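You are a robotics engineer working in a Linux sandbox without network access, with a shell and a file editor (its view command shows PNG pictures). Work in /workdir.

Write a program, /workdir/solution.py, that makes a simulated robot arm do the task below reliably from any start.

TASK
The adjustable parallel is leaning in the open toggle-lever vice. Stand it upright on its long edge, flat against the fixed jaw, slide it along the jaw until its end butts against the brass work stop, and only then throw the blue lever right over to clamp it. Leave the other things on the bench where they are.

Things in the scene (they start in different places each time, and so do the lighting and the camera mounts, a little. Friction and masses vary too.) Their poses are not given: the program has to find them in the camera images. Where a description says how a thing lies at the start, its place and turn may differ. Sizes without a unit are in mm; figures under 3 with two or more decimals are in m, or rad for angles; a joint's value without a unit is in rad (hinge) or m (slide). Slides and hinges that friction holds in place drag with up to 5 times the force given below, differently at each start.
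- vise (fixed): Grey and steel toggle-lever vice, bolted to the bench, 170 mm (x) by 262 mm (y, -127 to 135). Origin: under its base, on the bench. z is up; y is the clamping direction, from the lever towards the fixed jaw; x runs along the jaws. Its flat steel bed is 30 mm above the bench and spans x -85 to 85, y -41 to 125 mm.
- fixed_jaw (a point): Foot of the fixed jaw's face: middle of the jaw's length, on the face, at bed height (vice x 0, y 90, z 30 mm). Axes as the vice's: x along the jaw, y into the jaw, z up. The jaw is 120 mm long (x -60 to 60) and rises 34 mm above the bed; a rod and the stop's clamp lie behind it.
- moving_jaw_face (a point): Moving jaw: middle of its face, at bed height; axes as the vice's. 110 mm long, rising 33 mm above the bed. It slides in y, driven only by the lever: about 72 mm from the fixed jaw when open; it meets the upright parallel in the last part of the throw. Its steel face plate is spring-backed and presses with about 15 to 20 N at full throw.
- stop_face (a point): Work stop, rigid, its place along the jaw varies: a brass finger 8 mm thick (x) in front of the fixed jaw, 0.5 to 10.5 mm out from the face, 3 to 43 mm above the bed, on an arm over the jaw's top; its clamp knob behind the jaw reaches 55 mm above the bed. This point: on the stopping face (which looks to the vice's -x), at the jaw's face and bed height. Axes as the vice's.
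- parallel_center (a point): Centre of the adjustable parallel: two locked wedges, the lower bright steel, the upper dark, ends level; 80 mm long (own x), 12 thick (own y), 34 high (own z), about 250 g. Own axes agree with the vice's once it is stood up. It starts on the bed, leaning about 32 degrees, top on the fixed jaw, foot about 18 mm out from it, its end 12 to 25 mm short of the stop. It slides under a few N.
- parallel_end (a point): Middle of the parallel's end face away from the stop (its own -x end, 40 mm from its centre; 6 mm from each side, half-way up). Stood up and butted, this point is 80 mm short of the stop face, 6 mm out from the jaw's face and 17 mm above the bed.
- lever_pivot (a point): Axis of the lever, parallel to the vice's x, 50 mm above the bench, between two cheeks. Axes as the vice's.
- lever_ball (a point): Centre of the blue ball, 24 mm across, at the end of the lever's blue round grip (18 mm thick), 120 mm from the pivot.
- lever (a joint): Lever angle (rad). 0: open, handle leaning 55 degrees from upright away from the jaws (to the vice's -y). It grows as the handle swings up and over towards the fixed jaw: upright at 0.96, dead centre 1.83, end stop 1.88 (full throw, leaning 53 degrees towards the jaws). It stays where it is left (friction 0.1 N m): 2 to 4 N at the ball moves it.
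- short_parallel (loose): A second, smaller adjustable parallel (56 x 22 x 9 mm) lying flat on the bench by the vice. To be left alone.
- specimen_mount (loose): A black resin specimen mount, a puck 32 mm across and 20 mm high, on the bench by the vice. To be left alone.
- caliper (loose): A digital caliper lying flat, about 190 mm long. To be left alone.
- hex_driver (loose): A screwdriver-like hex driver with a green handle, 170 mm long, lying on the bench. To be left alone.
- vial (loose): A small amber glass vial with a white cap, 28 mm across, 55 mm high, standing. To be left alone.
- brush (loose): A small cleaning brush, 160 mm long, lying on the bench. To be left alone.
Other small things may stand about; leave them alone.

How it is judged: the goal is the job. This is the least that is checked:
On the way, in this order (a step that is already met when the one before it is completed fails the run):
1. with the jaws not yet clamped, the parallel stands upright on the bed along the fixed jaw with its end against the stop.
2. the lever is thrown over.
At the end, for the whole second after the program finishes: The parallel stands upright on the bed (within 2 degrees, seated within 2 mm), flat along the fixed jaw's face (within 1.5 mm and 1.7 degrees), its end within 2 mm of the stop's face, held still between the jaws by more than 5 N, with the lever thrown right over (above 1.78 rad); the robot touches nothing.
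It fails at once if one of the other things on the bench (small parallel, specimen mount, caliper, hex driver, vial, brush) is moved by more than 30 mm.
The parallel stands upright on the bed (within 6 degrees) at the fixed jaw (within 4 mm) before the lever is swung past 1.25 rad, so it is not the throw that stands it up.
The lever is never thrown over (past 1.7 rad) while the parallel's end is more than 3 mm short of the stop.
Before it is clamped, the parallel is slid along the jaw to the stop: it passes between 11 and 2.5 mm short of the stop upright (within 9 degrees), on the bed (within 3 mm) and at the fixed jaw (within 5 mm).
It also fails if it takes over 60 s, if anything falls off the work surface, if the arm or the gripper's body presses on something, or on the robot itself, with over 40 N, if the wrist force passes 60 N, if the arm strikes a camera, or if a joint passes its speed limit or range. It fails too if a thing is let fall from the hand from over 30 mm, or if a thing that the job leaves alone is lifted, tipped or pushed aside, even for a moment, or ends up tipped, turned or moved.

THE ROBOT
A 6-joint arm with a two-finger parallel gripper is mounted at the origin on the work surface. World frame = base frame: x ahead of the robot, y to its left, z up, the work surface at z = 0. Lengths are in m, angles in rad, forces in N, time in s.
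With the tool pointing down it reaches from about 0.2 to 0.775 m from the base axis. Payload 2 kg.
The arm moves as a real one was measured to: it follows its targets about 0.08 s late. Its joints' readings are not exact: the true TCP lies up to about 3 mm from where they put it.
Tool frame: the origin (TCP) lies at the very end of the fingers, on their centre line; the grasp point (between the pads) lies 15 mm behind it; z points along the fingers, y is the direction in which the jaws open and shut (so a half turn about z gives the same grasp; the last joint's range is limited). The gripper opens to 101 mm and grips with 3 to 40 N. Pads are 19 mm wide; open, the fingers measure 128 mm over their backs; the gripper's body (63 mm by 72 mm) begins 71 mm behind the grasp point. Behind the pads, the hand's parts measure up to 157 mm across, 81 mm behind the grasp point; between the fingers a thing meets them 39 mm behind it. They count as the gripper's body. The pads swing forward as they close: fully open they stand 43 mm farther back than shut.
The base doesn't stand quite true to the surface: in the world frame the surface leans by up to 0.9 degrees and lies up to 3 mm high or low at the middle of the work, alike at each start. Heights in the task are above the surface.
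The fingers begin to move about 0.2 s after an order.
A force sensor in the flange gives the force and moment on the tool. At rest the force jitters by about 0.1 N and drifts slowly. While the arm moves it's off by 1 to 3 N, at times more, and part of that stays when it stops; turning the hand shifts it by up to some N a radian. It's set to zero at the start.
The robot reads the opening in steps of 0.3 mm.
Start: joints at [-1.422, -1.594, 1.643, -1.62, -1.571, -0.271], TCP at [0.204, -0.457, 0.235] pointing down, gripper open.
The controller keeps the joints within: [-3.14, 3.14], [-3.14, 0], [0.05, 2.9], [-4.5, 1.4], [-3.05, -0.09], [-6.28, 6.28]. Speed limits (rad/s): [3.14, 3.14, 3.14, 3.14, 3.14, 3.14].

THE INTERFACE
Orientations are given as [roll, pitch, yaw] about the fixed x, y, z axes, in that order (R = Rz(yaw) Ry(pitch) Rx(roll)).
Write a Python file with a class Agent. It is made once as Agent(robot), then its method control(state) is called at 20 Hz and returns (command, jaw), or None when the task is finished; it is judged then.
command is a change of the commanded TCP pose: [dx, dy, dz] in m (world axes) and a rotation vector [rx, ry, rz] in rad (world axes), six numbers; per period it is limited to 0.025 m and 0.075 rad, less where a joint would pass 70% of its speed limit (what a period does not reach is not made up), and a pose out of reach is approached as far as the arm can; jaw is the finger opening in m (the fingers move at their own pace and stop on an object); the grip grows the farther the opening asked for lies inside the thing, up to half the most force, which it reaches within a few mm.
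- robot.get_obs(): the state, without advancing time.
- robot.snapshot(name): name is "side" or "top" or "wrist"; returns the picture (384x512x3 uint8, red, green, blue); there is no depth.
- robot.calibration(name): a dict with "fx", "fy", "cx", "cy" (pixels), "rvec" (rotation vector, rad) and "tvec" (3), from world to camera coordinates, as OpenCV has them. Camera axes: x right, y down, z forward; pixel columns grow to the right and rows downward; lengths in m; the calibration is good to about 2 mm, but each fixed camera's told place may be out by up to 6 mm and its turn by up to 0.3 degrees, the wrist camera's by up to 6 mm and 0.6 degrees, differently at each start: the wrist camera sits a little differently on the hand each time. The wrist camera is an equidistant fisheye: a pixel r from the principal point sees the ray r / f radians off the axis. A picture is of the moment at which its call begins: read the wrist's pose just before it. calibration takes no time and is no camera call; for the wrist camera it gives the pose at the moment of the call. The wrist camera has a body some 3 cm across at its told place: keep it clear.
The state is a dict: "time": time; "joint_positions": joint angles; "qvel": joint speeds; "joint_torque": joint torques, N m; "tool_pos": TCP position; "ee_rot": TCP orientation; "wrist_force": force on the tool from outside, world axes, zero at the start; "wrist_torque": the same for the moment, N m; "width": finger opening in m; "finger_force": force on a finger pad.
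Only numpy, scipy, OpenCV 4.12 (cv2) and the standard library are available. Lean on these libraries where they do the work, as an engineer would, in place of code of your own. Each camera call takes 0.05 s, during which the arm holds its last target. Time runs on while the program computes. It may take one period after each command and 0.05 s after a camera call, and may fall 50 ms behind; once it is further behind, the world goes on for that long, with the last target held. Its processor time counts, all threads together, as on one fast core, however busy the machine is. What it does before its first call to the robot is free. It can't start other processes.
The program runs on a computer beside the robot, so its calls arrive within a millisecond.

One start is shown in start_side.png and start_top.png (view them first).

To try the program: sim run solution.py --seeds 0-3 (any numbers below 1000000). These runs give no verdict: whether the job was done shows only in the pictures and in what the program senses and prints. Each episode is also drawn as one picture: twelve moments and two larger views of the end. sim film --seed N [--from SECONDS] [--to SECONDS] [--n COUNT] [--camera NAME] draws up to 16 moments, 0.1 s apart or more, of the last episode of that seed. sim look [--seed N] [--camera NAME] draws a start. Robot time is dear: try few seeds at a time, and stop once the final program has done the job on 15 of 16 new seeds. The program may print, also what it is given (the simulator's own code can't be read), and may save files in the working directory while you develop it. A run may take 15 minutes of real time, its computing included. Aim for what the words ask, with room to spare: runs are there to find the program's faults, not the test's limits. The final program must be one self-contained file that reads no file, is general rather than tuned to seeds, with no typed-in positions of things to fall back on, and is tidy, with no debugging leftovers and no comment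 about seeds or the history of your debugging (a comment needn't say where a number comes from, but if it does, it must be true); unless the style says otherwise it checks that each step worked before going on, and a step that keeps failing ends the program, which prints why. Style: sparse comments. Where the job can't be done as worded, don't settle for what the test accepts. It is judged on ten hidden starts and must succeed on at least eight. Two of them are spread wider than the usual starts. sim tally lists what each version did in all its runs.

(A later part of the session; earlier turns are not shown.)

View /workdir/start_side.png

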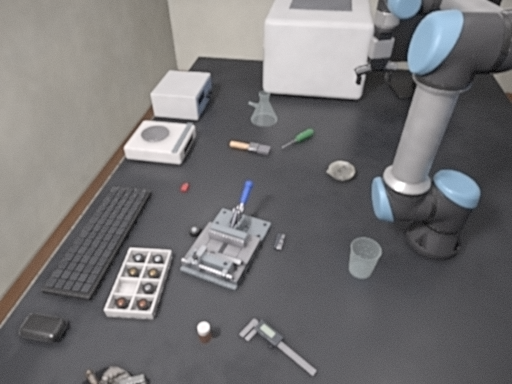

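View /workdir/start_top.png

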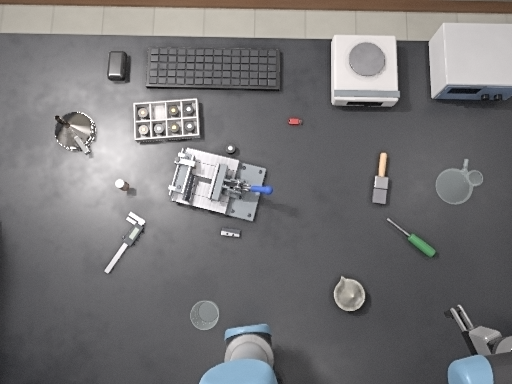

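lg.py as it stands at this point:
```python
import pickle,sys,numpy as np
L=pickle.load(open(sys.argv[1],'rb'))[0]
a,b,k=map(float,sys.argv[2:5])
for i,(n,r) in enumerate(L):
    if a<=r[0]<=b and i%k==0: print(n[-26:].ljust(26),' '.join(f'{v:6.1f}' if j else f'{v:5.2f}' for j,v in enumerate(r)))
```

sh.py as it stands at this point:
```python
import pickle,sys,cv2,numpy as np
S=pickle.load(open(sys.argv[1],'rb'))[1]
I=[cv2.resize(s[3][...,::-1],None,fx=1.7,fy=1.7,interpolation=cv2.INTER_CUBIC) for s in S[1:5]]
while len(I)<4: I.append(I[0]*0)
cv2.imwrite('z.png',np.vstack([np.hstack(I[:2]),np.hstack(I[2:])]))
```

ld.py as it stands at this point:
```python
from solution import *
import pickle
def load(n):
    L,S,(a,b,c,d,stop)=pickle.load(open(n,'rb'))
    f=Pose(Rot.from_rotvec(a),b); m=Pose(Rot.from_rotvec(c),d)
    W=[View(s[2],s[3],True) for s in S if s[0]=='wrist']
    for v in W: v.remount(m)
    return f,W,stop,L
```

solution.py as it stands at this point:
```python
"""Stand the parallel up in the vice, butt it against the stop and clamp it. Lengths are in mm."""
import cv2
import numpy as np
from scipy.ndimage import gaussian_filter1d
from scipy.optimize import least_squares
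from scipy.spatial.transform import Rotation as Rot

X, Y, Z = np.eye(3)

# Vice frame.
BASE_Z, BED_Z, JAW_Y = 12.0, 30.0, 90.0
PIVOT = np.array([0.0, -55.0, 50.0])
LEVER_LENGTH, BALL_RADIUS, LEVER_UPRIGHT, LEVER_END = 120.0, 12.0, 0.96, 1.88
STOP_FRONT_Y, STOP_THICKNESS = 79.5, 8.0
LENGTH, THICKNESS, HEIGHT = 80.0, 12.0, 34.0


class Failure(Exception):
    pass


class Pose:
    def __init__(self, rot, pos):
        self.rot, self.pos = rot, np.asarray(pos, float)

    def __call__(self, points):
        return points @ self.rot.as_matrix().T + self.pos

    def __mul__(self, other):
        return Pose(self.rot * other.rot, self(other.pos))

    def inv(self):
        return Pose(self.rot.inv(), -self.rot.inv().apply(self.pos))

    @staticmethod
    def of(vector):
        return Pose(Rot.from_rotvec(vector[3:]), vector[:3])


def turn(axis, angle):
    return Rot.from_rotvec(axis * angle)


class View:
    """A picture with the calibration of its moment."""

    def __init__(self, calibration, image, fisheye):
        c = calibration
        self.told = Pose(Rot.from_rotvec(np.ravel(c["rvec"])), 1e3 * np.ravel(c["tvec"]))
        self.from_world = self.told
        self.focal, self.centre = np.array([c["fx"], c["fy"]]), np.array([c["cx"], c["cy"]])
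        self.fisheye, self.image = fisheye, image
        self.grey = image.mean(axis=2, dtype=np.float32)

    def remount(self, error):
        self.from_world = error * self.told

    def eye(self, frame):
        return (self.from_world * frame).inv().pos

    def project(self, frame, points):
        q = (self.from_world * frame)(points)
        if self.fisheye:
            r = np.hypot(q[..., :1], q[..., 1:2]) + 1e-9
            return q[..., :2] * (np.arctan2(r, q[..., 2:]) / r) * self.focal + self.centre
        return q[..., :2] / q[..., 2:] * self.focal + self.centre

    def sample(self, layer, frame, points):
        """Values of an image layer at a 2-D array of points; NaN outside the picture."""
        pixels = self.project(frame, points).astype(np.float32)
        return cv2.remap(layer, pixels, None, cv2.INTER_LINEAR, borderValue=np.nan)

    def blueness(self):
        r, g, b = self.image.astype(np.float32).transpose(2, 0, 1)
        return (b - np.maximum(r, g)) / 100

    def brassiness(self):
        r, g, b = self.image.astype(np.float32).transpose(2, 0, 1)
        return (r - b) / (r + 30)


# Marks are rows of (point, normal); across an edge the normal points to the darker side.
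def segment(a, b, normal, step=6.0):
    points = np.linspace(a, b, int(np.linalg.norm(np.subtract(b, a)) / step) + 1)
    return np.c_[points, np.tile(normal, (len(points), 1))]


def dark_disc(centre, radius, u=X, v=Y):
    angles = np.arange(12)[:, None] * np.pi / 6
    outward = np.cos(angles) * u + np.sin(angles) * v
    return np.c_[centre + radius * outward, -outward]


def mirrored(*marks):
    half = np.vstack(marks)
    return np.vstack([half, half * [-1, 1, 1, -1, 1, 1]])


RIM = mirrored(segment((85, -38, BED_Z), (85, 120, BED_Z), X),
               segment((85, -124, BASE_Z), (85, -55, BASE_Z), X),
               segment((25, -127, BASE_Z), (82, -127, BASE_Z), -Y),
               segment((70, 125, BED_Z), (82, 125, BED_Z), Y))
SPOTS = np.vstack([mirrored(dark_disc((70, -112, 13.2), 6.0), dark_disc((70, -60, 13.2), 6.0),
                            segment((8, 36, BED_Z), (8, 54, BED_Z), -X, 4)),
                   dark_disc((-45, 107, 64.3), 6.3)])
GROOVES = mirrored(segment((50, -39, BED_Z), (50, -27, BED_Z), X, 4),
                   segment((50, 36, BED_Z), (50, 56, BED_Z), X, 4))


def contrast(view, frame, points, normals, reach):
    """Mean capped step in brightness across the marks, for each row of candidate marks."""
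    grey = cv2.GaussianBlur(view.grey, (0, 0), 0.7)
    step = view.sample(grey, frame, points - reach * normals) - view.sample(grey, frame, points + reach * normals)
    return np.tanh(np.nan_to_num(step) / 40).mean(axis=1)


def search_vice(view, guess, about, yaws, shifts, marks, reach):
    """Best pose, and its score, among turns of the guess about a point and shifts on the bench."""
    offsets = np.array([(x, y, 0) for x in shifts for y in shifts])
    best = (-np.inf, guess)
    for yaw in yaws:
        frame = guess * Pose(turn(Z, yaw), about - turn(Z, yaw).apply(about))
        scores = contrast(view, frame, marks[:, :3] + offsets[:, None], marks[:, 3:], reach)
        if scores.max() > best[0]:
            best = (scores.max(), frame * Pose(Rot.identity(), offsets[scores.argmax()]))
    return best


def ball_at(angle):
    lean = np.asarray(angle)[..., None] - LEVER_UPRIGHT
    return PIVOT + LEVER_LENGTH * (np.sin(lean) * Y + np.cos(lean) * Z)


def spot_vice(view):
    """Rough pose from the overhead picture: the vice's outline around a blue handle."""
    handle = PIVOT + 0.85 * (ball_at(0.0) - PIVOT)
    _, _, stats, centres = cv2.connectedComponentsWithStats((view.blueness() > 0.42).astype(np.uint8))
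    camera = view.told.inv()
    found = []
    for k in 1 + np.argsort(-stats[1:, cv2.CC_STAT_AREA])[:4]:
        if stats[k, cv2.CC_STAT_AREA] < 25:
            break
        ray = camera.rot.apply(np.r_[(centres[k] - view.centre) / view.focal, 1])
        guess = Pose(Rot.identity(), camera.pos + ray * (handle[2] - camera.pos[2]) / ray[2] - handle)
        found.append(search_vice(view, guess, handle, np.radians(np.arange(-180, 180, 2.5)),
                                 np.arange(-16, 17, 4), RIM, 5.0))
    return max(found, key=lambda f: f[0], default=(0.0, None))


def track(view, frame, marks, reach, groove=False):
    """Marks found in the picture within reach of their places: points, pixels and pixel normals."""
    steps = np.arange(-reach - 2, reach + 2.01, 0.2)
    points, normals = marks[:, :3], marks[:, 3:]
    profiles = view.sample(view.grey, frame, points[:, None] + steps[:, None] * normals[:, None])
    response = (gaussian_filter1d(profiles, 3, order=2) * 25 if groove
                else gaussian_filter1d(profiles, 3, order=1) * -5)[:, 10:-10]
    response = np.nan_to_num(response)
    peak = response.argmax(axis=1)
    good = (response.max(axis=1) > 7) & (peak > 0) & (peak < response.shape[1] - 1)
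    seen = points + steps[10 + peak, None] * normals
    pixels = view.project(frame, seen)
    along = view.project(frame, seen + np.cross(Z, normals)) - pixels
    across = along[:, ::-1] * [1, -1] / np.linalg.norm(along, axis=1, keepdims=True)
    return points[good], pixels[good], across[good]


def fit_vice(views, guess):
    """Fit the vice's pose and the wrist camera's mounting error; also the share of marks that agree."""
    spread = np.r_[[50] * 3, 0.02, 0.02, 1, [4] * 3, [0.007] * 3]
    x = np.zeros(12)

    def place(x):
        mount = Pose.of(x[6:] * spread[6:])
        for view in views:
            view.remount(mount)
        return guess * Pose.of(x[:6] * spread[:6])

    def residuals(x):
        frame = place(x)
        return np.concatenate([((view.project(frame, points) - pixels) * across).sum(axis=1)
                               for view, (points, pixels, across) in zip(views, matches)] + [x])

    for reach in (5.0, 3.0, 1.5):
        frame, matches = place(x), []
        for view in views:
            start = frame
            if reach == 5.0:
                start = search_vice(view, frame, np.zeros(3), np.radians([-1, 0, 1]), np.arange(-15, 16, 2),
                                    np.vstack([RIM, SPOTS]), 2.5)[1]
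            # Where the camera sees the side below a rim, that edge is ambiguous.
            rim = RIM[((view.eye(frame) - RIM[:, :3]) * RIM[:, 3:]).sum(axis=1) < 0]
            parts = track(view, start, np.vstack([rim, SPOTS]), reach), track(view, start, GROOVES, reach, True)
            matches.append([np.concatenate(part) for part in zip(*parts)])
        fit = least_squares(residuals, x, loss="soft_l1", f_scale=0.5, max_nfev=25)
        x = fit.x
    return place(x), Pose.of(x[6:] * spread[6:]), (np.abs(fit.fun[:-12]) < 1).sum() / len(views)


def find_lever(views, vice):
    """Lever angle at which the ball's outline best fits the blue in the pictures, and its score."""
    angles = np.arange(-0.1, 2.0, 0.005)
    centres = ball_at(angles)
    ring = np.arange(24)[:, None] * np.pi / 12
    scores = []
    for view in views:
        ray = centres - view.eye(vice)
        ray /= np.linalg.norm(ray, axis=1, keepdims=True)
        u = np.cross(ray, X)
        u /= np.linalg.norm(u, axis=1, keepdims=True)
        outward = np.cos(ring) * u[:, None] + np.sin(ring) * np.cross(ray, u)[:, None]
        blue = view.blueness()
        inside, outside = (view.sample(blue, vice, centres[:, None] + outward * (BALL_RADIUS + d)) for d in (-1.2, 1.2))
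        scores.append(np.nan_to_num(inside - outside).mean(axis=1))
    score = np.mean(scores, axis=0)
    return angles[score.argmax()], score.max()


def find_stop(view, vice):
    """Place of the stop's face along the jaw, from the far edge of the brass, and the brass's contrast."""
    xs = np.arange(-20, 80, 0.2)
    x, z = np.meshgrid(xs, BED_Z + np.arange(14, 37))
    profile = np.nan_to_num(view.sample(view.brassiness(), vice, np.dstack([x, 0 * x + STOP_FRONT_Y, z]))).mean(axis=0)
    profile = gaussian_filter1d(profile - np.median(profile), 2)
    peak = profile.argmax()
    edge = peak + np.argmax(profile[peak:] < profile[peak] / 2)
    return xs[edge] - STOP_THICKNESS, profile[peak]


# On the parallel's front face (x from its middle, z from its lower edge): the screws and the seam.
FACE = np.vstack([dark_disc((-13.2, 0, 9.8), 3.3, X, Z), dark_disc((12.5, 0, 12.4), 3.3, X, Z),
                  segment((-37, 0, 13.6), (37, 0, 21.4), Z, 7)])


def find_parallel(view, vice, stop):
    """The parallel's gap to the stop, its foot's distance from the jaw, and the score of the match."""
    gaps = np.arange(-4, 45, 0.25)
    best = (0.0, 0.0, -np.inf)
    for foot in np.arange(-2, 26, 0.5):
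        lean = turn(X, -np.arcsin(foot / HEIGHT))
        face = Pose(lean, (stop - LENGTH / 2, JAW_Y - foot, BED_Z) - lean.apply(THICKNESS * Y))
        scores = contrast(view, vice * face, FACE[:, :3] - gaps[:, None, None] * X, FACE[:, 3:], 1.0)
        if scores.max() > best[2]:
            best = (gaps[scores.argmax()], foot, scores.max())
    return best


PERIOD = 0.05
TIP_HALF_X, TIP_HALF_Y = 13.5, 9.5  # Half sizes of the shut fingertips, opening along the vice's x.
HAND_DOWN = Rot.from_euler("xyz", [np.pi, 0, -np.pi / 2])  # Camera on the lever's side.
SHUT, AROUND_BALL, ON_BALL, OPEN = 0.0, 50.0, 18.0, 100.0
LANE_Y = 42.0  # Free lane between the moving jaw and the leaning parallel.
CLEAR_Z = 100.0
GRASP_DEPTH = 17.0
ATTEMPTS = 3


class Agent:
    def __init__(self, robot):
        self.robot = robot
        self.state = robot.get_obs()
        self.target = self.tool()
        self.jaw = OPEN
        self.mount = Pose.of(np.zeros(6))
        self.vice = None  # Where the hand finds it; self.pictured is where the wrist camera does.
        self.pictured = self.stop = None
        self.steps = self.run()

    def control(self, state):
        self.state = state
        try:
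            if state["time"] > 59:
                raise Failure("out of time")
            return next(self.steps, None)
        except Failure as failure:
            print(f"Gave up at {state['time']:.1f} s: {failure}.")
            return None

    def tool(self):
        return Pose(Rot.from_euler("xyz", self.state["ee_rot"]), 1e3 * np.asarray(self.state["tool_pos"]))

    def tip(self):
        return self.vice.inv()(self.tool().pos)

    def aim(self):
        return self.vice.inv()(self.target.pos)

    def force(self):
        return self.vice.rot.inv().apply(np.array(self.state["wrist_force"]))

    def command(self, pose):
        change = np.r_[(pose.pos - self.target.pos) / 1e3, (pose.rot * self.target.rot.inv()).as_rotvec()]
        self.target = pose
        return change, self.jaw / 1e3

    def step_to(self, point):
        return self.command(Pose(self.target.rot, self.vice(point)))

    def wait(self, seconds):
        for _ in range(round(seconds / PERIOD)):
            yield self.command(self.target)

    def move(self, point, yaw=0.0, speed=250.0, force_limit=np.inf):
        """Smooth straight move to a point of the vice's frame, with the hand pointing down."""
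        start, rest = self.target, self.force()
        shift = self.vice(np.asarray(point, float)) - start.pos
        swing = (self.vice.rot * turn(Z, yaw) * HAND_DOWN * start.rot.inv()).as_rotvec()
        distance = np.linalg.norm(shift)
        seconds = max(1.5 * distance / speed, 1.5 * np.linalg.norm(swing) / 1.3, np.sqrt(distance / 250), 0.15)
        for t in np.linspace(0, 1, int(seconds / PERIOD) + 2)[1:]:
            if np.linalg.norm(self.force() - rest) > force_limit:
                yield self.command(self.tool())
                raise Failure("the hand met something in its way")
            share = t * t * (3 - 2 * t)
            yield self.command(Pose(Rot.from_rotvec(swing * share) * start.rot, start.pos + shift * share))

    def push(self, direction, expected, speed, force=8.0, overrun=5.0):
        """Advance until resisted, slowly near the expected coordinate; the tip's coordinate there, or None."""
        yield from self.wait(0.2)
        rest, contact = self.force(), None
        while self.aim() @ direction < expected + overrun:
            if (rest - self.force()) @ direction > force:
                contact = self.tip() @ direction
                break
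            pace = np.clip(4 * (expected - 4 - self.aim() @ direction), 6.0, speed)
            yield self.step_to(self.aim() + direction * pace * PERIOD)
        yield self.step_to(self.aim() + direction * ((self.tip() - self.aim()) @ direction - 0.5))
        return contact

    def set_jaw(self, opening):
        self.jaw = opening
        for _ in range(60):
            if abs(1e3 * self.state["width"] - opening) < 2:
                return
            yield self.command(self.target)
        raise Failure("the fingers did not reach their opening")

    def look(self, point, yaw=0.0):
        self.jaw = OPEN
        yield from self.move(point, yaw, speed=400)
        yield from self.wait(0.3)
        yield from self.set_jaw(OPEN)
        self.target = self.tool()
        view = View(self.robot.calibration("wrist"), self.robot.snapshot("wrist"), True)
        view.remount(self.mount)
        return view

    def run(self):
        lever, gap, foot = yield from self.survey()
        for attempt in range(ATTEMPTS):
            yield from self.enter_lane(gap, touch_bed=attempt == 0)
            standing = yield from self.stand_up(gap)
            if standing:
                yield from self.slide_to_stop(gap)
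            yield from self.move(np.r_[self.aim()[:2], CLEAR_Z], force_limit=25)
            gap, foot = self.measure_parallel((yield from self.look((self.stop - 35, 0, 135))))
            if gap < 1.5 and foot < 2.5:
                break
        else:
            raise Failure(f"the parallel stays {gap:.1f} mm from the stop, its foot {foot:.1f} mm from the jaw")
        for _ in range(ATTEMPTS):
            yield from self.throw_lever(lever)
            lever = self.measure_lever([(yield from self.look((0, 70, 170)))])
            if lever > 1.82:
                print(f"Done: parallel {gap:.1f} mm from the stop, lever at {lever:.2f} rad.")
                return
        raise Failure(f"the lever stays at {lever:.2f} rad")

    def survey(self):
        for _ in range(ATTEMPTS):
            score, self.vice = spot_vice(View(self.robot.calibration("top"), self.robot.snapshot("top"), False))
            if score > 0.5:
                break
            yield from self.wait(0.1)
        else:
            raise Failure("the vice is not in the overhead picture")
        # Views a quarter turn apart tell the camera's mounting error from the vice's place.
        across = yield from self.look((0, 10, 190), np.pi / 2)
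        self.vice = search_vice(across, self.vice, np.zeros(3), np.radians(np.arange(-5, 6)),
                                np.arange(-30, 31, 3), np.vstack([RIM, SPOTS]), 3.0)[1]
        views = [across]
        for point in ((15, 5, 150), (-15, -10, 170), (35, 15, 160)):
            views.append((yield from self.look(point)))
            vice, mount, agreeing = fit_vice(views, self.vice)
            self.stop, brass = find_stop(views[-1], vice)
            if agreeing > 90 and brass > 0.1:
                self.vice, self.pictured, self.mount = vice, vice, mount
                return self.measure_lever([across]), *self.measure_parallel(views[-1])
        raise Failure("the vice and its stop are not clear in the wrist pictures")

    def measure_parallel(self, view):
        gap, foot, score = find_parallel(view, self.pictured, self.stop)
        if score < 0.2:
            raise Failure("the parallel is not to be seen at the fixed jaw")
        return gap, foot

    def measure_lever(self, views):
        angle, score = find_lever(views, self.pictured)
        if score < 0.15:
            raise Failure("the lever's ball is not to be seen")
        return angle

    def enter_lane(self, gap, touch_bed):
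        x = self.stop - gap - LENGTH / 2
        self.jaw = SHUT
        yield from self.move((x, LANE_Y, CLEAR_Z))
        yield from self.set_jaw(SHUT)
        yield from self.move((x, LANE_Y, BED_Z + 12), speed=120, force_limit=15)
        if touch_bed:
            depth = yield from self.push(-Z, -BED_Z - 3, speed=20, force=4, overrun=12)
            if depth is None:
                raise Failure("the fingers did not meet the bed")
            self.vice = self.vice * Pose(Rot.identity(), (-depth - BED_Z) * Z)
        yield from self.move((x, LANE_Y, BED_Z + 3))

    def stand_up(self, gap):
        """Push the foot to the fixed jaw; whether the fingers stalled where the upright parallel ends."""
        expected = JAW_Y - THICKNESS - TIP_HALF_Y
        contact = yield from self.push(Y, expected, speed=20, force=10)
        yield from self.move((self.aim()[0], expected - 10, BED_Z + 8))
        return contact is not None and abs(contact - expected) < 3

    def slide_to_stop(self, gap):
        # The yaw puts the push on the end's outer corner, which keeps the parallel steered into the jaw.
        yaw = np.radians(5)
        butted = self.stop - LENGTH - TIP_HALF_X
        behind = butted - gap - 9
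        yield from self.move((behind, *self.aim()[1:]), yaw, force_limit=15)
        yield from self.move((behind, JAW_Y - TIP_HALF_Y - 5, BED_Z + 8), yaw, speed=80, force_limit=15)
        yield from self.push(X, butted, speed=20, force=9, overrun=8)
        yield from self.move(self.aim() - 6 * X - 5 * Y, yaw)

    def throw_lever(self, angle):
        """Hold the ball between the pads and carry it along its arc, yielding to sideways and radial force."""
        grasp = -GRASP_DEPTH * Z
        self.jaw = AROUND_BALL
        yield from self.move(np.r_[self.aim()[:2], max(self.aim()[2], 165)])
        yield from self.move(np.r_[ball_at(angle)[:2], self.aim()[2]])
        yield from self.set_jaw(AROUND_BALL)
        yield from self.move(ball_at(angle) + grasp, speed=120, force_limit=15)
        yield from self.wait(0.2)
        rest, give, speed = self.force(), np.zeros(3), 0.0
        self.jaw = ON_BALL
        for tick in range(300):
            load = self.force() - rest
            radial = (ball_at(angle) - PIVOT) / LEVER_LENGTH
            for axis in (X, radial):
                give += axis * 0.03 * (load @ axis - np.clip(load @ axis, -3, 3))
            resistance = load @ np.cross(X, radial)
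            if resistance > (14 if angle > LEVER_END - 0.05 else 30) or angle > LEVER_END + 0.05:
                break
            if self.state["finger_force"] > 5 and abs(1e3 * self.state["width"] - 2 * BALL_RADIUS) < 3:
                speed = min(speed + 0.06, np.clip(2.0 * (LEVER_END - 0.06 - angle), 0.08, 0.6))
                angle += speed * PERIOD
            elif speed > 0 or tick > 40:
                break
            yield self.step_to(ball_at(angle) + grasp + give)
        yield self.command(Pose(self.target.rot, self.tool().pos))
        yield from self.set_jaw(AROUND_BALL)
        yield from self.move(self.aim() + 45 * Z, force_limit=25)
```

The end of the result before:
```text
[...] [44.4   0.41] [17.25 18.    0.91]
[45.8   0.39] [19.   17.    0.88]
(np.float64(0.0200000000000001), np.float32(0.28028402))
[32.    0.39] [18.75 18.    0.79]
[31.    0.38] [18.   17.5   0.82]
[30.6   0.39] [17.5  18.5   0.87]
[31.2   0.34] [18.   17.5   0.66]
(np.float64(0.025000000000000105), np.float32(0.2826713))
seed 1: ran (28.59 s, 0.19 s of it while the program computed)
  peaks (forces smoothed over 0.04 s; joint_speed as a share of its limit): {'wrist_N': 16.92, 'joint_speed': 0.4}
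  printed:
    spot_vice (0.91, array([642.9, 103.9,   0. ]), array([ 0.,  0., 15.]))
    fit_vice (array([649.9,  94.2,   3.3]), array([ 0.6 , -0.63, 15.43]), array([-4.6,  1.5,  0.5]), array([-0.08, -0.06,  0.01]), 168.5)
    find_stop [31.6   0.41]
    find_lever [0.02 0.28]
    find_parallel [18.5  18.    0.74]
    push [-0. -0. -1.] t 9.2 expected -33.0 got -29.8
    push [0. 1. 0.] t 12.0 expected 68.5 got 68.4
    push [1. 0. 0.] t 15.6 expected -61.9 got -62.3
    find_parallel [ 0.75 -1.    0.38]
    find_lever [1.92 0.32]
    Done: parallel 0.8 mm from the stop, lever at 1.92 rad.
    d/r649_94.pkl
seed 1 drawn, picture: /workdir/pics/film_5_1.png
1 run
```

```bash
cd /workdir; python3 lg.py d/r649_94.pkl 18 28 2;python3 sh.py d/r649_94.pkl
```

View /workdir/pics/film_5_1.png

View /workdir/z.png

```text
throw_lever/move           18.09   -2.1  -58.1  165.0   -2.6  -31.0  165.1    0.7    0.0    0.2   50.0    0.0
throw_lever/move           18.19   -1.6  -81.9  165.0   -2.1  -52.3  165.0    0.4    0.6    1.2   50.0    0.0
throw_lever/move           18.29   -1.0 -105.2  165.0   -1.6  -75.8  165.0   -0.0    0.2   -0.7   50.0    0.0
throw_lever/move           18.39   -0.6 -125.9  165.0   -1.1  -99.3  165.0    0.8   -0.3   -0.1   50.0    0.0
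throw_lever/move           18.49   -0.2 -141.7  165.0   -0.7 -120.7  165.0   -1.2    0.6    0.7   50.0    0.0
throw_lever/move           18.59   -0.0 -150.7  165.0   -0.3 -137.9  164.9   -0.5    0.3   -0.2   50.0    0.0
throw_lever/move           18.69    0.0 -151.9  164.3   -0.1 -148.7  164.9   -0.2   -1.1    0.2   50.0    0.0
throw_lever/move           18.79    0.0 -151.9  159.3   -0.0 -151.9  164.4   -0.5    0.1    0.3   50.0    0.0
throw_lever/move           18.89    0.0 -151.9  150.8    0.1 -152.0  160.7   -0.9   -0.1    1.4   50.0    0.0
throw_lever/move           18.99   -0.0 -151.9  140.1    0.1 -151.9  153.1   -0.6    0.2    0.5   50.0    0.0
throw_lever/move           19.09   -0.0 -151.9  128.7    0.1 -151.9  142.9   -0.3   -0.4    0.3   50.0    0.0
throw_lever/move           19.19   -0.0 -151.9  118.0    0.0 -151.9  131.6   -0.7   -0.3    0.2   50.0    0.0
throw_lever/move           19.29   -0.0 -151.9  109.4   -0.0 -151.9  120.6    0.2   -0.1   -0.7   50.0    0.0
throw_lever/move           19.39   -0.0 -151.9  104.5   -0.1 -151.9  111.5   -0.1   -1.2   -0.4   50.0    0.0
throw_lever/wait           19.49    0.0 -151.9  103.8   -0.1 -151.8  105.5   -0.4   -0.3    0.2   50.0    0.0
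throw_lever/wait           19.59    0.0 -151.9  103.8   -0.1 -151.8  103.7   -0.5   -0.4    0.1   50.0    0.0
throw_lever                19.69    0.0 -151.9  103.8   -0.0 -151.9  103.7   -0.7   -0.2    0.6   50.0    0.0
throw_lever                19.79    0.0 -151.9  103.8   -0.0 -151.9  103.8   -0.6   -0.1    0.0   50.0    0.0
throw_lever                19.89    0.0 -151.9  103.8    0.0 -151.9  103.8   -0.6    0.1    0.0   50.0    0.0
throw_lever                19.99    0.0 -151.9  103.8   -0.0 -151.9  103.8   -0.6   -0.2    0.1   38.6    0.0
throw_lever                20.09    0.0 -151.9  103.8   -0.0 -151.9  103.8   -0.4   -0.1    0.0   25.8    0.0
throw_lever                20.19   -0.0 -151.3  104.6   -0.2 -151.9  104.0   -3.4    0.5    2.8   22.4   19.0
throw_lever                20.29   -0.0 -149.7  106.6   -0.3 -151.7  104.3   -0.9   -2.5   -2.5   22.4   18.5
throw_lever                20.39   -0.0 -147.3  109.7   -0.3 -150.5  105.9   -0.4   -3.1   -2.1   22.4   18.6
throw_lever                20.49   -0.0 -143.7  113.8   -0.3 -148.3  108.7   -0.8   -3.6   -2.5   22.4   18.6
throw_lever                20.59   -0.0 -139.0  118.7   -0.3 -145.1  112.6   -1.3   -4.8   -1.9   22.4   18.6
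throw_lever                20.69   -0.0 -133.7  123.6   -0.3 -140.8  117.3   -1.9   -4.7   -1.1   22.4   18.6
throw_lever                20.79   -0.0 -128.1  128.2   -0.3 -135.7  122.3   -1.8   -4.3   -0.4   22.4   18.6
throw_lever                20.89   -0.0 -122.3  132.4   -0.3 -130.3  127.0   -2.9   -6.0   -0.7   22.4   18.7
throw_lever                20.99   -0.0 -116.2  136.2   -0.3 -124.6  131.4   -2.2   -5.3   -0.1   22.4   18.7
throw_lever                21.09   -0.0 -109.9  139.7   -0.3 -118.6  135.4   -2.8   -6.0    1.0   22.4   18.8
throw_lever                21.19   -0.0 -103.4  142.8   -0.3 -112.4  139.1   -2.9   -5.4    1.4   22.4   18.9
throw_lever                21.29   -0.0  -96.7  145.6   -0.3 -106.0  142.3   -3.0   -5.3    2.8   22.4   19.0
throw_lever                21.39   -0.0  -89.9  147.9   -0.3  -99.4  145.3   -4.2   -5.6    3.6   22.4   19.0
throw_lever                21.49   -0.1  -83.0  149.9   -0.3  -92.6  147.8   -4.2   -5.2    3.5   22.4   19.1
throw_lever                21.59   -0.1  -76.0  151.5   -0.3  -85.7  149.9   -4.0   -5.4    4.3   22.4   19.1
throw_lever                21.69   -0.1  -68.9  152.6   -0.2  -78.7  151.6   -4.0   -4.5    5.2   22.4   19.2
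throw_lever                21.79   -0.1  -61.7  153.3   -0.2  -71.5  152.8   -3.4   -4.0    4.9   22.4   19.2
throw_lever                21.89   -0.1  -54.5  153.6   -0.2  -64.3  153.7   -4.7   -4.5    5.1   22.4   19.2
throw_lever                21.99   -0.1  -47.3  153.4   -0.2  -57.1  154.1   -3.7   -3.8    5.2   22.4   19.2
throw_lever                22.09   -0.1  -40.2  152.9   -0.2  -49.8  154.0   -3.2   -2.9    5.8   22.4   19.3
throw_lever                22.19   -0.1  -33.0  151.8   -0.2  -42.5  153.6   -3.6   -2.6    5.4   22.4   19.3
throw_lever                22.29   -0.1  -26.0  150.4   -0.2  -35.3  152.6   -3.4   -2.4    6.1   22.4   19.3
throw_lever                22.39   -0.1  -19.0  148.5   -0.2  -28.2  151.3   -3.3   -1.9    5.5   22.4   19.3
throw_lever                22.49   -0.2  -12.2  146.3   -0.2  -21.2  149.5   -3.9   -2.2    6.3   22.4   19.3
throw_lever                22.59   -0.2   -5.5  143.6   -0.2  -14.2  147.3   -3.0   -0.9    6.1   22.4   19.3
throw_lever                22.69   -0.2    1.0  140.5   -0.2   -7.5  144.7   -2.8   -2.0    5.7   22.4   19.3
throw_lever                22.79   -0.2    7.3  136.9   -0.2   -0.9  141.7   -3.3   -0.7    5.4   22.4   19.4
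throw_lever                22.89   -0.2   13.2  133.2   -0.2    5.5  138.3   -2.5    0.1    5.3   22.4   19.4
throw_lever                22.99   -0.2   18.0  129.8   -0.2   11.6  134.6   -2.6   -0.0    5.3   22.4   19.4
throw_lever                23.09   -0.2   21.7  126.9   -0.1   16.7  131.1   -2.6    0.7    4.4   22.4   19.4
throw_lever                23.19   -0.2   24.6  124.4   -0.1   20.7  128.1   -2.0   -0.2    5.3   22.4   19.4
throw_lever                23.29   -0.2   27.0  122.4   -0.1   23.8  125.5   -2.2   -0.2    6.1   22.4   19.5
throw_lever                23.39   -0.2   28.8  120.7   -0.1   26.3  123.4   -2.3   -0.3    5.2   22.4   19.4
throw_lever                23.49   -0.2   30.3  119.2   -0.1   28.3  121.5   -2.2   -0.5    5.0   22.4   19.4
throw_lever                23.59   -0.2   31.4  118.1   -0.1   29.9  120.0   -2.0    0.3    5.3   22.4   19.4
throw_lever                23.69   -0.2   32.4  117.1   -0.1   31.1  118.8   -1.5   -0.0    4.5   22.4   19.4
throw_lever                23.79   -0.2   33.1  116.3   -0.1   32.1  117.8   -1.7   -0.1    4.9   22.4   19.4
throw_lever                23.89   -0.2   33.8  115.6   -0.1   32.9  116.9   -1.6    0.0    4.7   22.4   19.4
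throw_lever                23.99   -0.2   34.4  114.9   -0.1   33.6  116.2   -1.5    0.9    4.5   22.4   19.4
throw_lever                24.09   -0.2   35.1  114.2   -0.0   34.3  115.5   -1.9    0.3    4.3   22.4   19.4
throw_lever                24.19   -0.2   35.7  113.5   -0.1   34.9  114.8   -1.9    0.5    5.0   22.4   19.4
throw_lever                24.29   -0.2   36.4  112.8   -0.1   35.6  114.1   -1.7    0.4    4.6   22.4   19.4
throw_lever                24.39   -0.2   37.0  112.1   -0.0   36.2  113.3   -1.9    0.7    4.1   22.4   19.4
throw_lever                24.49   -0.2   37.6  111.3   -0.0   36.9  112.6   -1.1    0.8    4.0   22.4   19.4
throw_lever                24.59   -0.2   38.2  110.6   -0.0   37.5  111.9   -1.4    0.6    3.8   22.4   19.4
throw_lever                24.69   -0.2   38.8  109.8   -0.0   38.1  111.1   -1.2    1.1    4.0   22.4   19.4
throw_lever                24.79   -0.2   39.4  109.1   -0.0   38.8  110.4   -1.2    1.0    4.0   22.4   19.4
throw_lever                24.89   -0.2   40.0  108.3   -0.0   39.4  109.6   -1.3    0.7    4.0   22.4   19.4
throw_lever                24.99   -0.2   40.6  107.6   -0.0   40.0  108.9   -0.8    1.0    3.5   22.4   19.3
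throw_lever                25.09   -0.2   41.2  106.8   -0.0   40.6  108.1   -0.5    0.8    4.1   22.4   19.3
throw_lever                25.19   -0.2   41.8  106.0   -0.0   41.2  107.3   -0.7    0.9    4.0   22.4   19.3
throw_lever                25.29   -0.2   42.3  105.3   -0.0   41.8  106.6   -0.6    1.4    4.1   22.4   19.3
throw_lever                25.39   -0.2   42.9  104.5   -0.0   42.4  105.8   -1.4    1.5    3.5   22.4   19.3
throw_lever                25.49   -0.2   43.5  103.8    0.0   42.7  105.3   -3.6   -0.6    9.8   22.4   19.9
throw_lever                25.59    0.1   42.8  105.1    0.1   42.8  105.1   -6.4   -3.0   15.9   22.4   20.5
throw_lever/set_jaw        25.69    0.1   42.8  105.1    0.0   42.6  105.4   -3.3   -1.5    4.6   22.4   19.5
throw_lever/set_jaw        25.79    0.1   42.8  105.1    0.0   42.6  105.4   -3.0   -0.9    4.3   22.4   19.4
throw_lever/set_jaw        25.89    0.1   42.8  105.1    0.0   42.7  105.2   -0.0    0.2    0.3   27.5    0.0
throw_lever/set_jaw        25.99    0.1   42.8  105.1    0.1   42.8  105.1   -0.1   -0.1    0.6   40.0    0.0
throw_lever/move           26.09    0.1   42.8  106.6    0.1   42.8  105.1   -0.2   -0.2    0.5   50.0    0.0
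throw_lever/move           26.19    0.1   42.8  116.7   -0.1   42.9  106.1   -0.2    0.0   -1.1   50.0    0.0
throw_lever/move           26.29    0.1   42.8  131.3   -0.2   42.9  113.8   -0.0   -0.3   -1.4   50.0    0.0
throw_lever/move           26.39    0.1   42.8  144.4    0.0   42.9  127.4   -1.0   -0.3   -1.0   50.0    0.0
throw_lever/move           26.49    0.1   42.8  150.1    0.2   42.8  141.2   -0.5    0.3   -0.6   50.0    0.0
look/move                  26.59    0.1   47.1  153.2    0.4   42.9  149.2   -0.5    0.5   -0.1   50.0    0.0
look/move                  26.69    0.0   56.4  160.0    0.1   45.8  152.3   -1.1   -0.9   -0.2   50.0    0.0
look/move                  26.79    0.0   65.8  166.9   -0.0   53.9  158.2   -0.8   -0.2   -0.0   55.1    0.0
look/move                  26.89   -0.0   70.0  170.0    0.1   63.4  165.2   -1.0    0.8    0.8   67.6    0.0
look/wait                  26.99   -0.0   70.0  170.0    0.1   69.1  169.5   -0.1    0.9    0.7   80.4    0.0
look/wait                  27.09   -0.0   70.0  170.0    0.1   70.1  170.1   -0.2   -0.2   -0.1   91.4    0.0
look/wait                  27.19   -0.0   70.0  170.0    0.0   70.0  170.0   -0.2   -0.4   -0.0   98.8    0.0
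```

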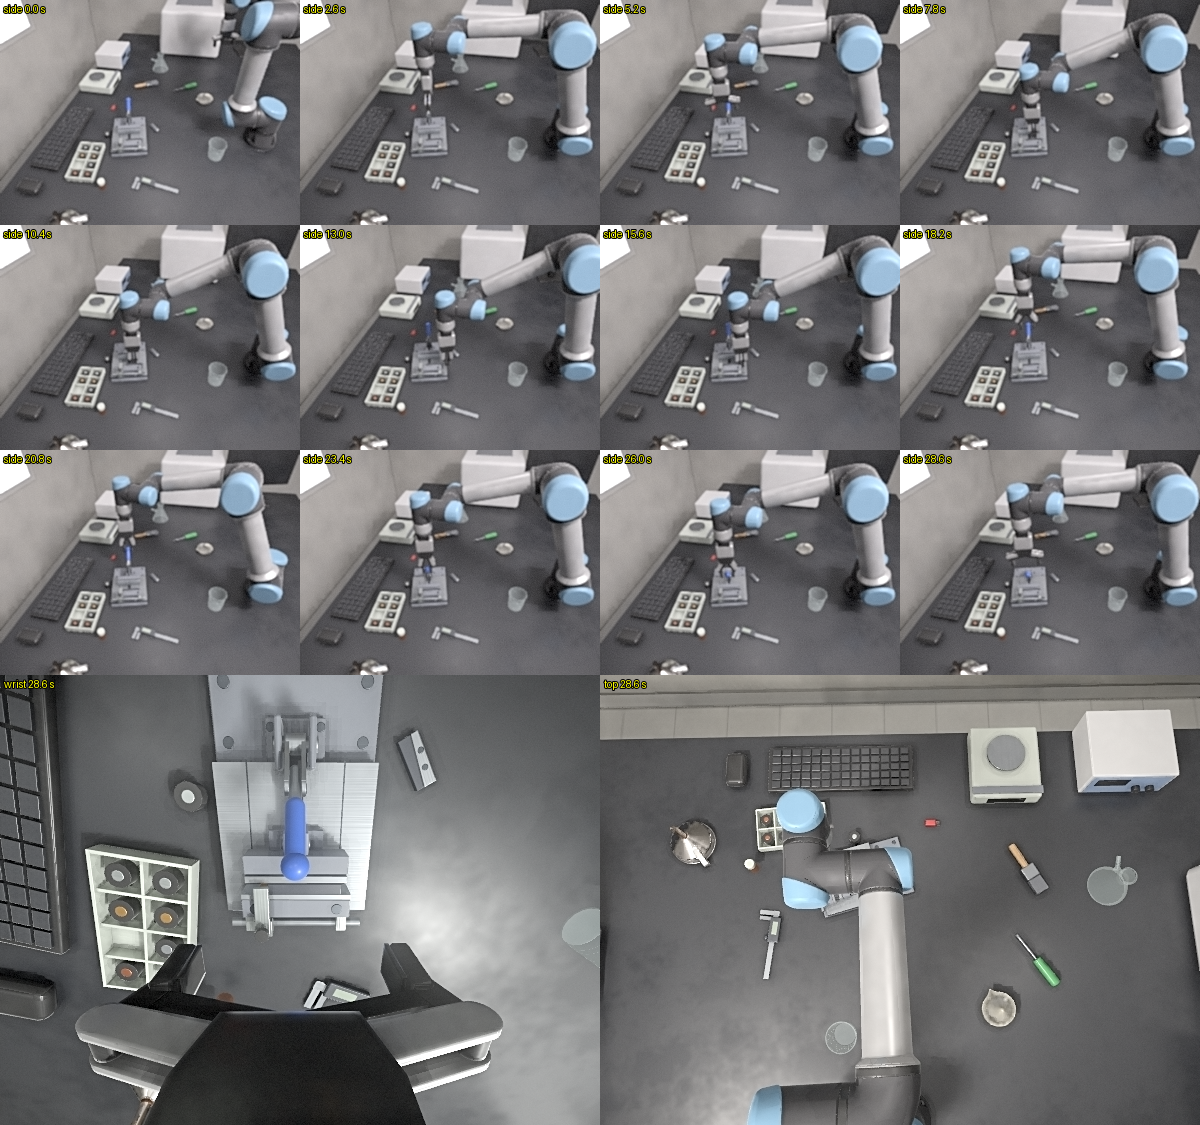

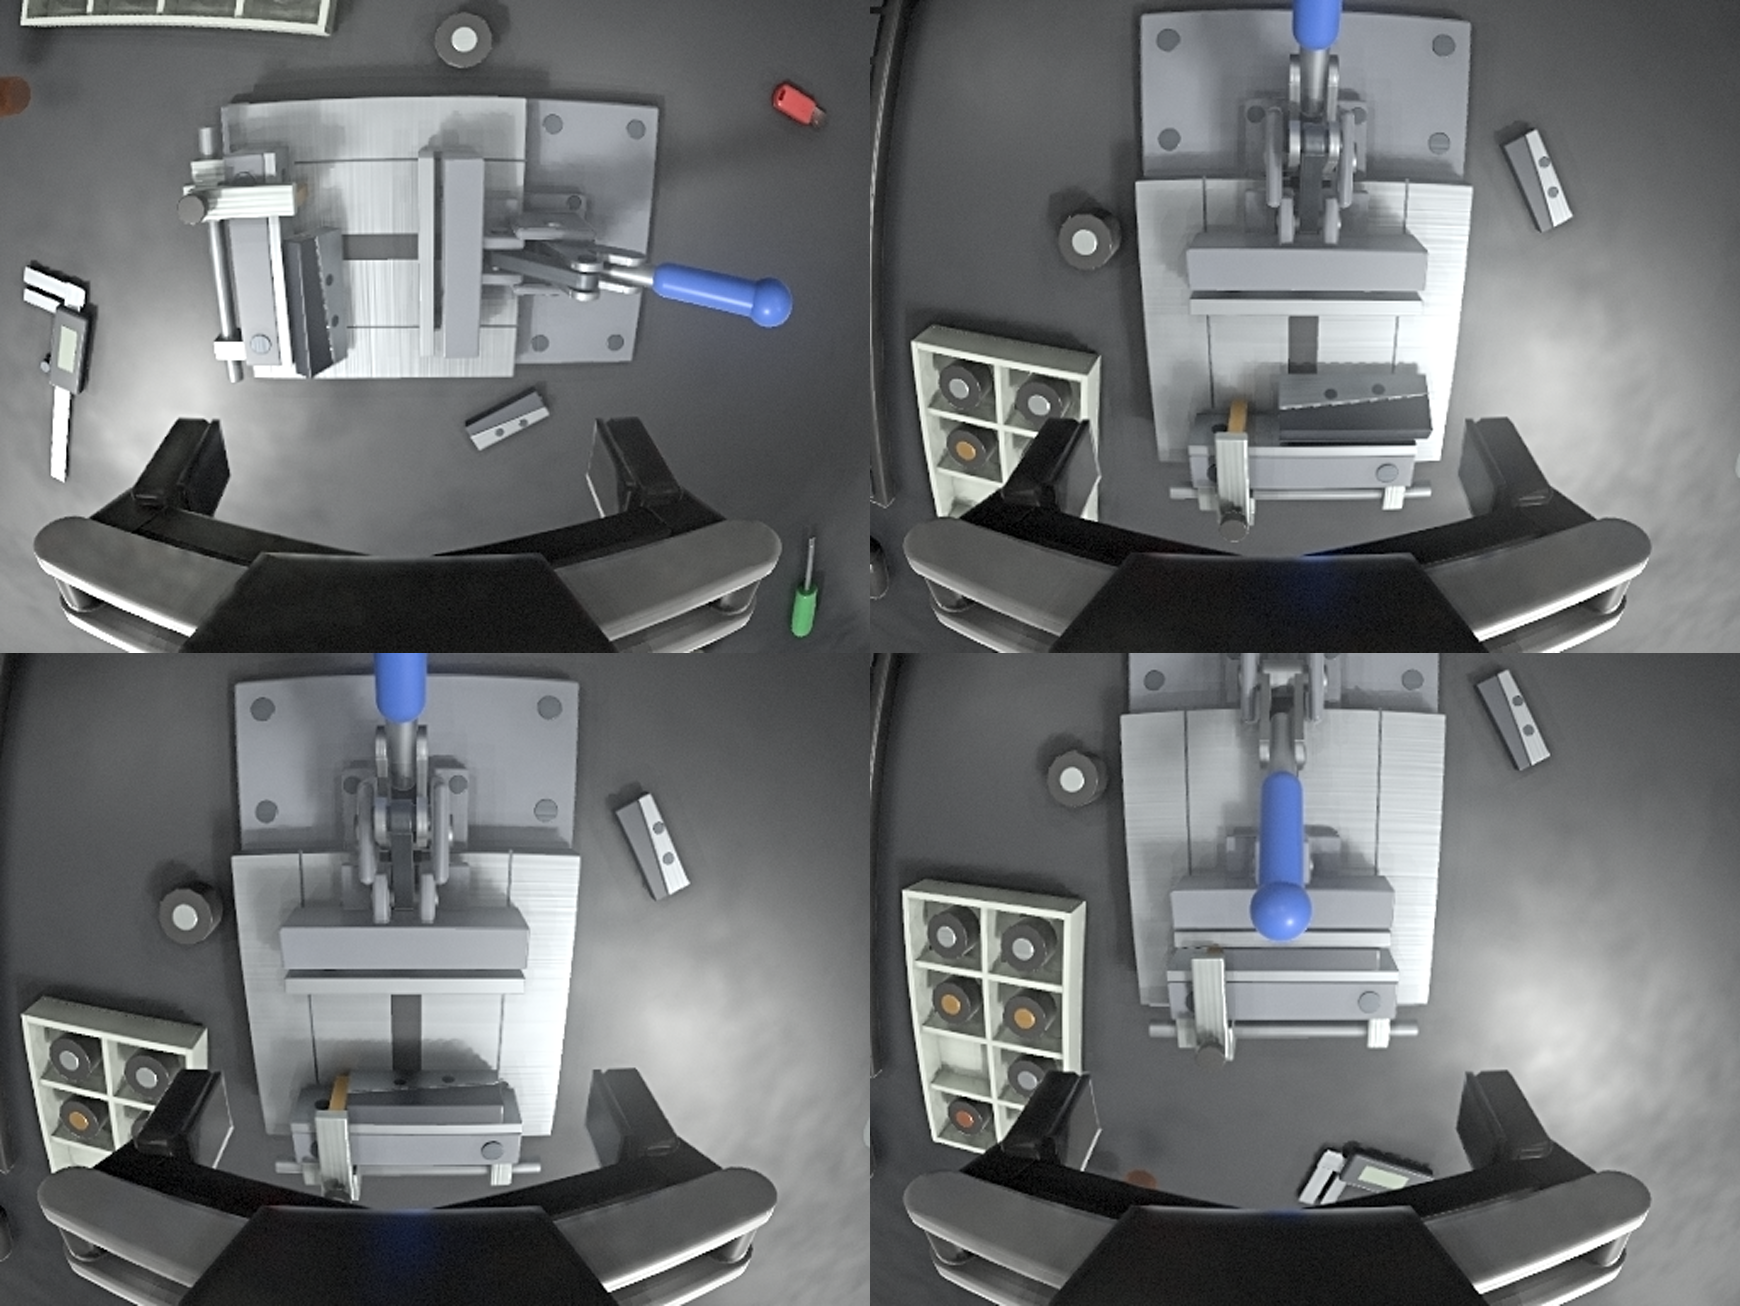

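```bash
cd /workdir; python3 - <<'E'
from ld import *
import solution
f,W,stop,L=load('d/r649_94.pkl')
for py in (-55,-54,-53.5,-53,-52):
    solution.PIVOT[1]=py; print(py,np.round(find_lever([W[0]],f),3),np.round(find_lever([W[-1]],f),3))
for i in range(1,7):
    im=cv2.imread(f'pics/look_{i}.png')[...,::-1].astype(np.float32); r,g,b=im.transpose(2,0,1)
    for nm,m in (('abs',b-np.maximum(r,g)>42),('rel',(b-np.maximum(r,g))/(b+20)>.22),('rel',(b-np.maximum(r,g))/(b+20)>.3)):
        st=cv2.connectedComponentsWithStats(m.astype(np.uint8))[2][1:,4]; print(nm,np.sort(st)[::-1][:5],end='  ')
    print()
E
```

```text
-55 [0.02 0.28] [1.92  0.322]
-54 [0.02  0.277] [1.895 0.32 ]
-53.5 [0.015 0.271] [1.88  0.318]
-53 [0.015 0.261] [1.865 0.317]
-52 [0.01  0.235] [1.845 0.315]
abs [146]  rel [171]  rel [89]  
abs [149]  rel [162]  rel [49  2  1]  
abs [136]  rel [161]  rel [90]  
abs [113]  rel [149   1]  rel [60  1]  
abs [123]  rel [144]  rel [69]  
abs [150]  rel [174]  rel [118]
```

```bash
cd /workdir; python3 - <<'E'
s=open('solution.py').read()
s=s.replace("[0.0, -55.0, 50.0]","[0.0, -54.0, 50.0]")
s=s.replace("""    _, _, stats, centres = cv2.connectedComponentsWithStats((view.blueness() > 0.42).astype(np.uint8))
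""","""    blue = view.blueness() / (view.image[..., 2] + 20.0) > 0.21
    _, _, stats, centres = cv2.connectedComponentsWithStats(blue.astype(np.uint8))
""").replace("return (b - np.maximum(r, g)) / 100","return b - np.maximum(r, g)")
a=s.index("def find_lever"); b=s.index("def find_stop")
s=s[:a]+'''def find_lever(view, vice):
    """Lever angle at which the ball's outline best fits the blue in the picture, and the contrast there."""
    angles = np.arange(-0.1, 2.0, 0.005)
    centres = ball_at(angles)[:, None]
    ray = centres - view.eye(vice)
    ray /= np.linalg.norm(ray, axis=2, keepdims=True)
    u = np.cross(ray, X)
    u /= np.linalg.norm(u, axis=2, keepdims=True)
    ring = np.arange(24)[:, None] * np.pi / 12
    outward = np.cos(ring) * u + np.sin(ring) * np.cross(ray, u)
    inside, outside = (view.sample(view.blueness(), vice, centres + outward * (BALL_RADIUS + d)) for d in (-1.2, 1.2))
    scores = np.nan_to_num(inside - outside).mean(axis=1)
    return angles[scores.argmax()], scores.max()


'''+s[b:]
a=s.index("    def run(self):"); b=s.index("    def throw_lever")
s=s[:a]+'''    def run(self):
        lever, gap = yield from self.survey()
        yield from self.seat_parallel(gap)
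        for _ in range(ATTEMPTS):
            yield from self.throw_lever(lever)
            lever = self.measure_lever((yield from self.look((0, 70, 170))))
            if lever > LEVER_END - 0.06:
                print(f"Done: the parallel is clamped at the stop, the lever at {lever:.2f} rad.")
                return
        raise Failure(f"the lever stays at {lever:.2f} rad")

    def survey(self):
        """Find the vice and the stop; the lever's angle and the parallel's gap to the stop."""
        for _ in range(ATTEMPTS):
            score, self.vice = spot_vice(View(self.robot.calibration("top"), self.robot.snapshot("top"), False))
            if score > 0.5:
                break
            yield from self.wait(0.1)
        else:
            raise Failure("the vice is not in the overhead picture")
        # Views a quarter turn apart tell the camera's mounting error from the vice's place.
        across = yield from self.look((0, 10, 190), np.pi / 2)
        self.vice = search_vice(across, self.vice, np.zeros(3), np.radians(np.arange(-5, 6)),
                                np.arange(-30, 31, 3), np.vstack([RIM, SPOTS]), 3.0)[1]
        views = [across]
        for point in ((15, 5, 150), (-15, -10, 170), (30, 20, 160)):
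            views.append((yield from self.look(point)))
            vice, mount, agreeing = fit_vice(views, self.vice)
            self.stop, brass = find_stop(views[-1], vice)
            gap, _, score = find_parallel(views[-1], vice, self.stop)
            if agreeing > 90 and brass > 0.12 and score > 0.4:
                self.vice, self.pictured, self.mount = vice, vice, mount
                return self.measure_lever(across), gap
        raise Failure("the vice, its stop and the parallel are not clear in the wrist pictures")

    def measure_lever(self, view):
        angle, score = find_lever(view, self.pictured)
        if score < 12:
            raise Failure("the lever's ball is not to be seen")
        return angle

    def seat_parallel(self, gap):
        for attempt in range(ATTEMPTS):
            yield from self.enter_lane(gap, touch_bed=attempt == 0)
            if not (yield from self.press_to_jaw(gap, height=3)):
                fault = "the parallel does not stand up against the jaw"
            elif not (yield from self.slide_to_stop(gap)):
                fault = "the parallel does not butt against the stop"
            elif not (yield from self.press_to_jaw(0, height=10)):
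                fault = "the parallel does not lie flat on the jaw"
            else:
                fault = None
            yield from self.move(np.r_[self.aim()[:2], CLEAR_Z], force_limit=25)
            view = yield from self.look((self.stop - 35, 0, 135))
            seen_gap, foot, score = find_parallel(view, self.pictured, self.stop)
            # Upright, the face mirrors the bed, so only a clear match overrules the touch.
            if score > 0.55:
                gap = max(seen_gap, 0)
                if fault is None and (gap > 2 or foot > 3):
                    fault = f"the parallel is seen {gap:.1f} mm from the stop, its foot {foot:.1f} mm from the jaw"
            if fault is None:
                return
        raise Failure(fault)

    def enter_lane(self, gap, touch_bed):
        x = self.stop - gap - LENGTH / 2
        self.jaw = SHUT
        yield from self.move((x, LANE_Y, CLEAR_Z))
        yield from self.set_jaw(SHUT)
        yield from self.move((x, LANE_Y, BED_Z + 12), speed=120, force_limit=15)
        if touch_bed:
            depth = yield from self.push(-Z, -BED_Z - 3, speed=20, force=4, overrun=12)
            if depth is None:
                raise Failure("the fingers did not meet the bed")
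            self.vice = self.vice * Pose(Rot.identity(), (-depth - BED_Z) * Z)

    def press_to_jaw(self, gap, height):
        """Push the parallel's middle to the fixed jaw; whether the fingers stalled at its upright face."""
        x, expected = self.stop - gap - LENGTH / 2, JAW_Y - THICKNESS - TIP_HALF_Y
        yield from self.move((x, self.aim()[1], BED_Z + height), force_limit=20)
        contact = yield from self.push(Y, expected, speed=20, force=8)
        yield from self.move((x, expected - 10, BED_Z + height))
        return contact is not None and abs(contact - expected) < 2.5

    def slide_to_stop(self, gap):
        """Push the parallel's end along the jaw; whether the fingers stalled its length short of the stop."""
        # The yaw puts the push on the end's outer corner, which keeps the parallel steered into the jaw.
        yaw, z = np.radians(5), BED_Z + 8
        butted = self.stop - LENGTH - TIP_HALF_X
        behind, outside = butted - gap - 9, self.aim()[1]
        yield from self.move((behind, outside, z), yaw, force_limit=15)
        yield from self.move((behind, JAW_Y - TIP_HALF_Y - 5, z), yaw, speed=80, force_limit=15)
        contact = yield from self.push(X, butted, speed=20, force=8, overrun=8)
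        yield from self.move(self.aim() - 7 * X, yaw)
        yield from self.move((self.aim()[0], outside, z), yaw)
        return contact is not None and abs(contact - butted) < 2.5

'''+s[b:]
s=s.replace("""abs(1e3 * self.state["width"] - 2 * BALL_RADIUS) < 3""","""19 < 1e3 * self.state["width"] < 27""").replace("also the share of marks that agree","also the agreeing marks per view").replace("Fit the vice's pose and the wrist camera's mounting error; also","Fit the vice's pose and the wrist camera's mounting error; count")
s=s.replace("resistance > (14 if","resistance > (12 if")
open('solution.py','w').write(s)
E
cat solution.py wrap.py > dev.py; sim run dev.py --seeds 2-5
```

```text
seed 2: ran (30.57 s, 0.33 s of it while the program computed)
  peaks (forces smoothed over 0.04 s; joint_speed as a share of its limit): {'wrist_N': 16.34, 'joint_speed': 0.4}
  printed:
    spot_vice (0.96, array([581.4,  68. ,   0. ]), array([  0.,   0., -15.]))
    fit_vice (array([ 5.75e+02,  6.64e+01, -2.00e-01]), array([  0.53,  -0.78, -14.46]), array([0.2, 3.9, 0.8]), array([-0.  ,  0.24,  0.07]), 169.5)
    find_stop [39.6   0.39]
    find_parallel [21.75 18.    0.87]
    find_lever [1.000e-02 3.094e+01]
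    push [-0. -0. -1.] t 8.8 expected -33.0 got -32.1
    push [0. 1. 0.] t 11.4 expected 68.5 got 67.9
    push [1. 0. 0.] t 15.1 expected -53.9 got -55.0
    push [0. 1. 0.] t 17.7 expected 68.5 got 68.1
    find_parallel [ 0.5  -0.5   0.47]
    find_lever [ 1.89 39.22]
    Done: the parallel is clamped at the stop, the lever at 1.89 rad.
    d/r574_66.pkl
seed 3: ran (30.57 s, 0.17 s of it while the program computed)
  peaks (forces smoothed over 0.04 s; joint_speed as a share of its limit): {'wrist_N': 19.09, 'joint_speed': 0.4}
  printed:
    spot_vice (0.94, array([574.5,  19.7,   0. ]), array([0. , 0. , 2.5]))
    fit_vice (array([573.2,  23.3,   3. ]), array([ 0.55, -0.91,  2.63]), array([ 0. , -1.4, -0.5]), array([-0.15, -0.16, -0.06]), 170.0)
    find_stop [25.6   0.38]
    find_parallel [16.   18.    0.89]
    find_lever [ 0.   34.25]
    push [-0. -0. -1.] t 9.1 expected -33.0 got -28.6
    push [0. 1. 0.] t 11.7 expected 68.5 got 67.9
    push [1. 0. 0.] t 15.1 expected -67.9 got -68.7
    push [0. 1. 0.] t 17.7 expected 68.5 got 68.0
    find_parallel [ 1.   -1.    0.42]
    find_lever [ 1.89 34.12]
    Done: the parallel is clamped at the stop, the lever at 1.89 rad.
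    d/r573_23.pkl
seed 4: ran (29.66 s, 0.31 s of it while the program computed)
  peaks (forces smoothed over 0.04 s; joint_speed as a share of its limit): {'wrist_N': 17.89, 'joint_speed': 0.4}
  printed:
    spot_vice (0.94, array([582.3, -14.6,   0. ]), array([  0.,   0., -15.]))
    fit_vice (array([585.5, -18. ,  -4.2]), array([  0.71,  -0.75, -14.3 ]), array([-0.4, -0.9, -0.3]), array([-0.05, -0.08, -0.03]), 172.5)
    find_stop [39.6   0.38]
    find_parallel [13.75 18.5   0.85]
    find_lever [1.000e-02 2.701e+01]
    push [-0. -0. -1.] t 8.0 expected -33.0 got -35.7
    push [0. 1. 0.] t 10.6 expected 68.5 got 68.2
    push [1. 0. 0.] t 14.1 expected -53.9 got -53.8
    push [0. 1. 0.] t 16.8 expected 68.5 got 68.3
    find_parallel [ 0.25 -1.    0.53]
    find_lever [ 1.89 33.11]
    Done: the parallel is clamped at the stop, the lever at 1.89 rad.
    d/r585_-18.pkl
seed 5: ran (30.77 s, 0.32 s of it while the program computed)
  peaks (forces smoothed over 0.04 s; joint_speed as a share of its limit): {'wrist_N': 15.49, 'joint_speed': 0.4}
  printed:
    spot_vice (0.93, array([571.8, 125. ,   0. ]), array([ 0. ,  0. , -7.5]))
    fit_vice (array([573.6, 125.3,  -1.1]), array([ 0.67, -0.75, -7.85]), array([ 0.7, -4. , -0.8]), array([0.06, 0.13, 0.03]), 162.0)
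    find_stop [24.4  0.4]
    find_parallel [25.   17.5   0.88]
    find_lever [3.000e-02 3.174e+01]
    push [-0. -0. -1.] t 8.8 expected -33.0 got -33.2
    push [0. 1. 0.] t 11.4 expected 68.5 got 67.8
    push [1. 0. 0.] t 15.2 expected -69.1 got -70.3
    push [0. 1. 0.] t 17.8 expected 68.5 got 68.1
    find_parallel [25.    3.5   0.42]
    find_lever [ 1.89 33.79]
    Done: the parallel is clamped at the stop, the lever at 1.89 rad.
    d/r573_125.pkl
seed 2 drawn, picture: /workdir/pics/film_9_2.png
seed 3 drawn, picture: /workdir/pics/film_9_3.png
seed 4 drawn, picture: /workdir/pics/film_9_4.png
seed 5 drawn, picture: /workdir/pics/film_9_5.png
4 run
```

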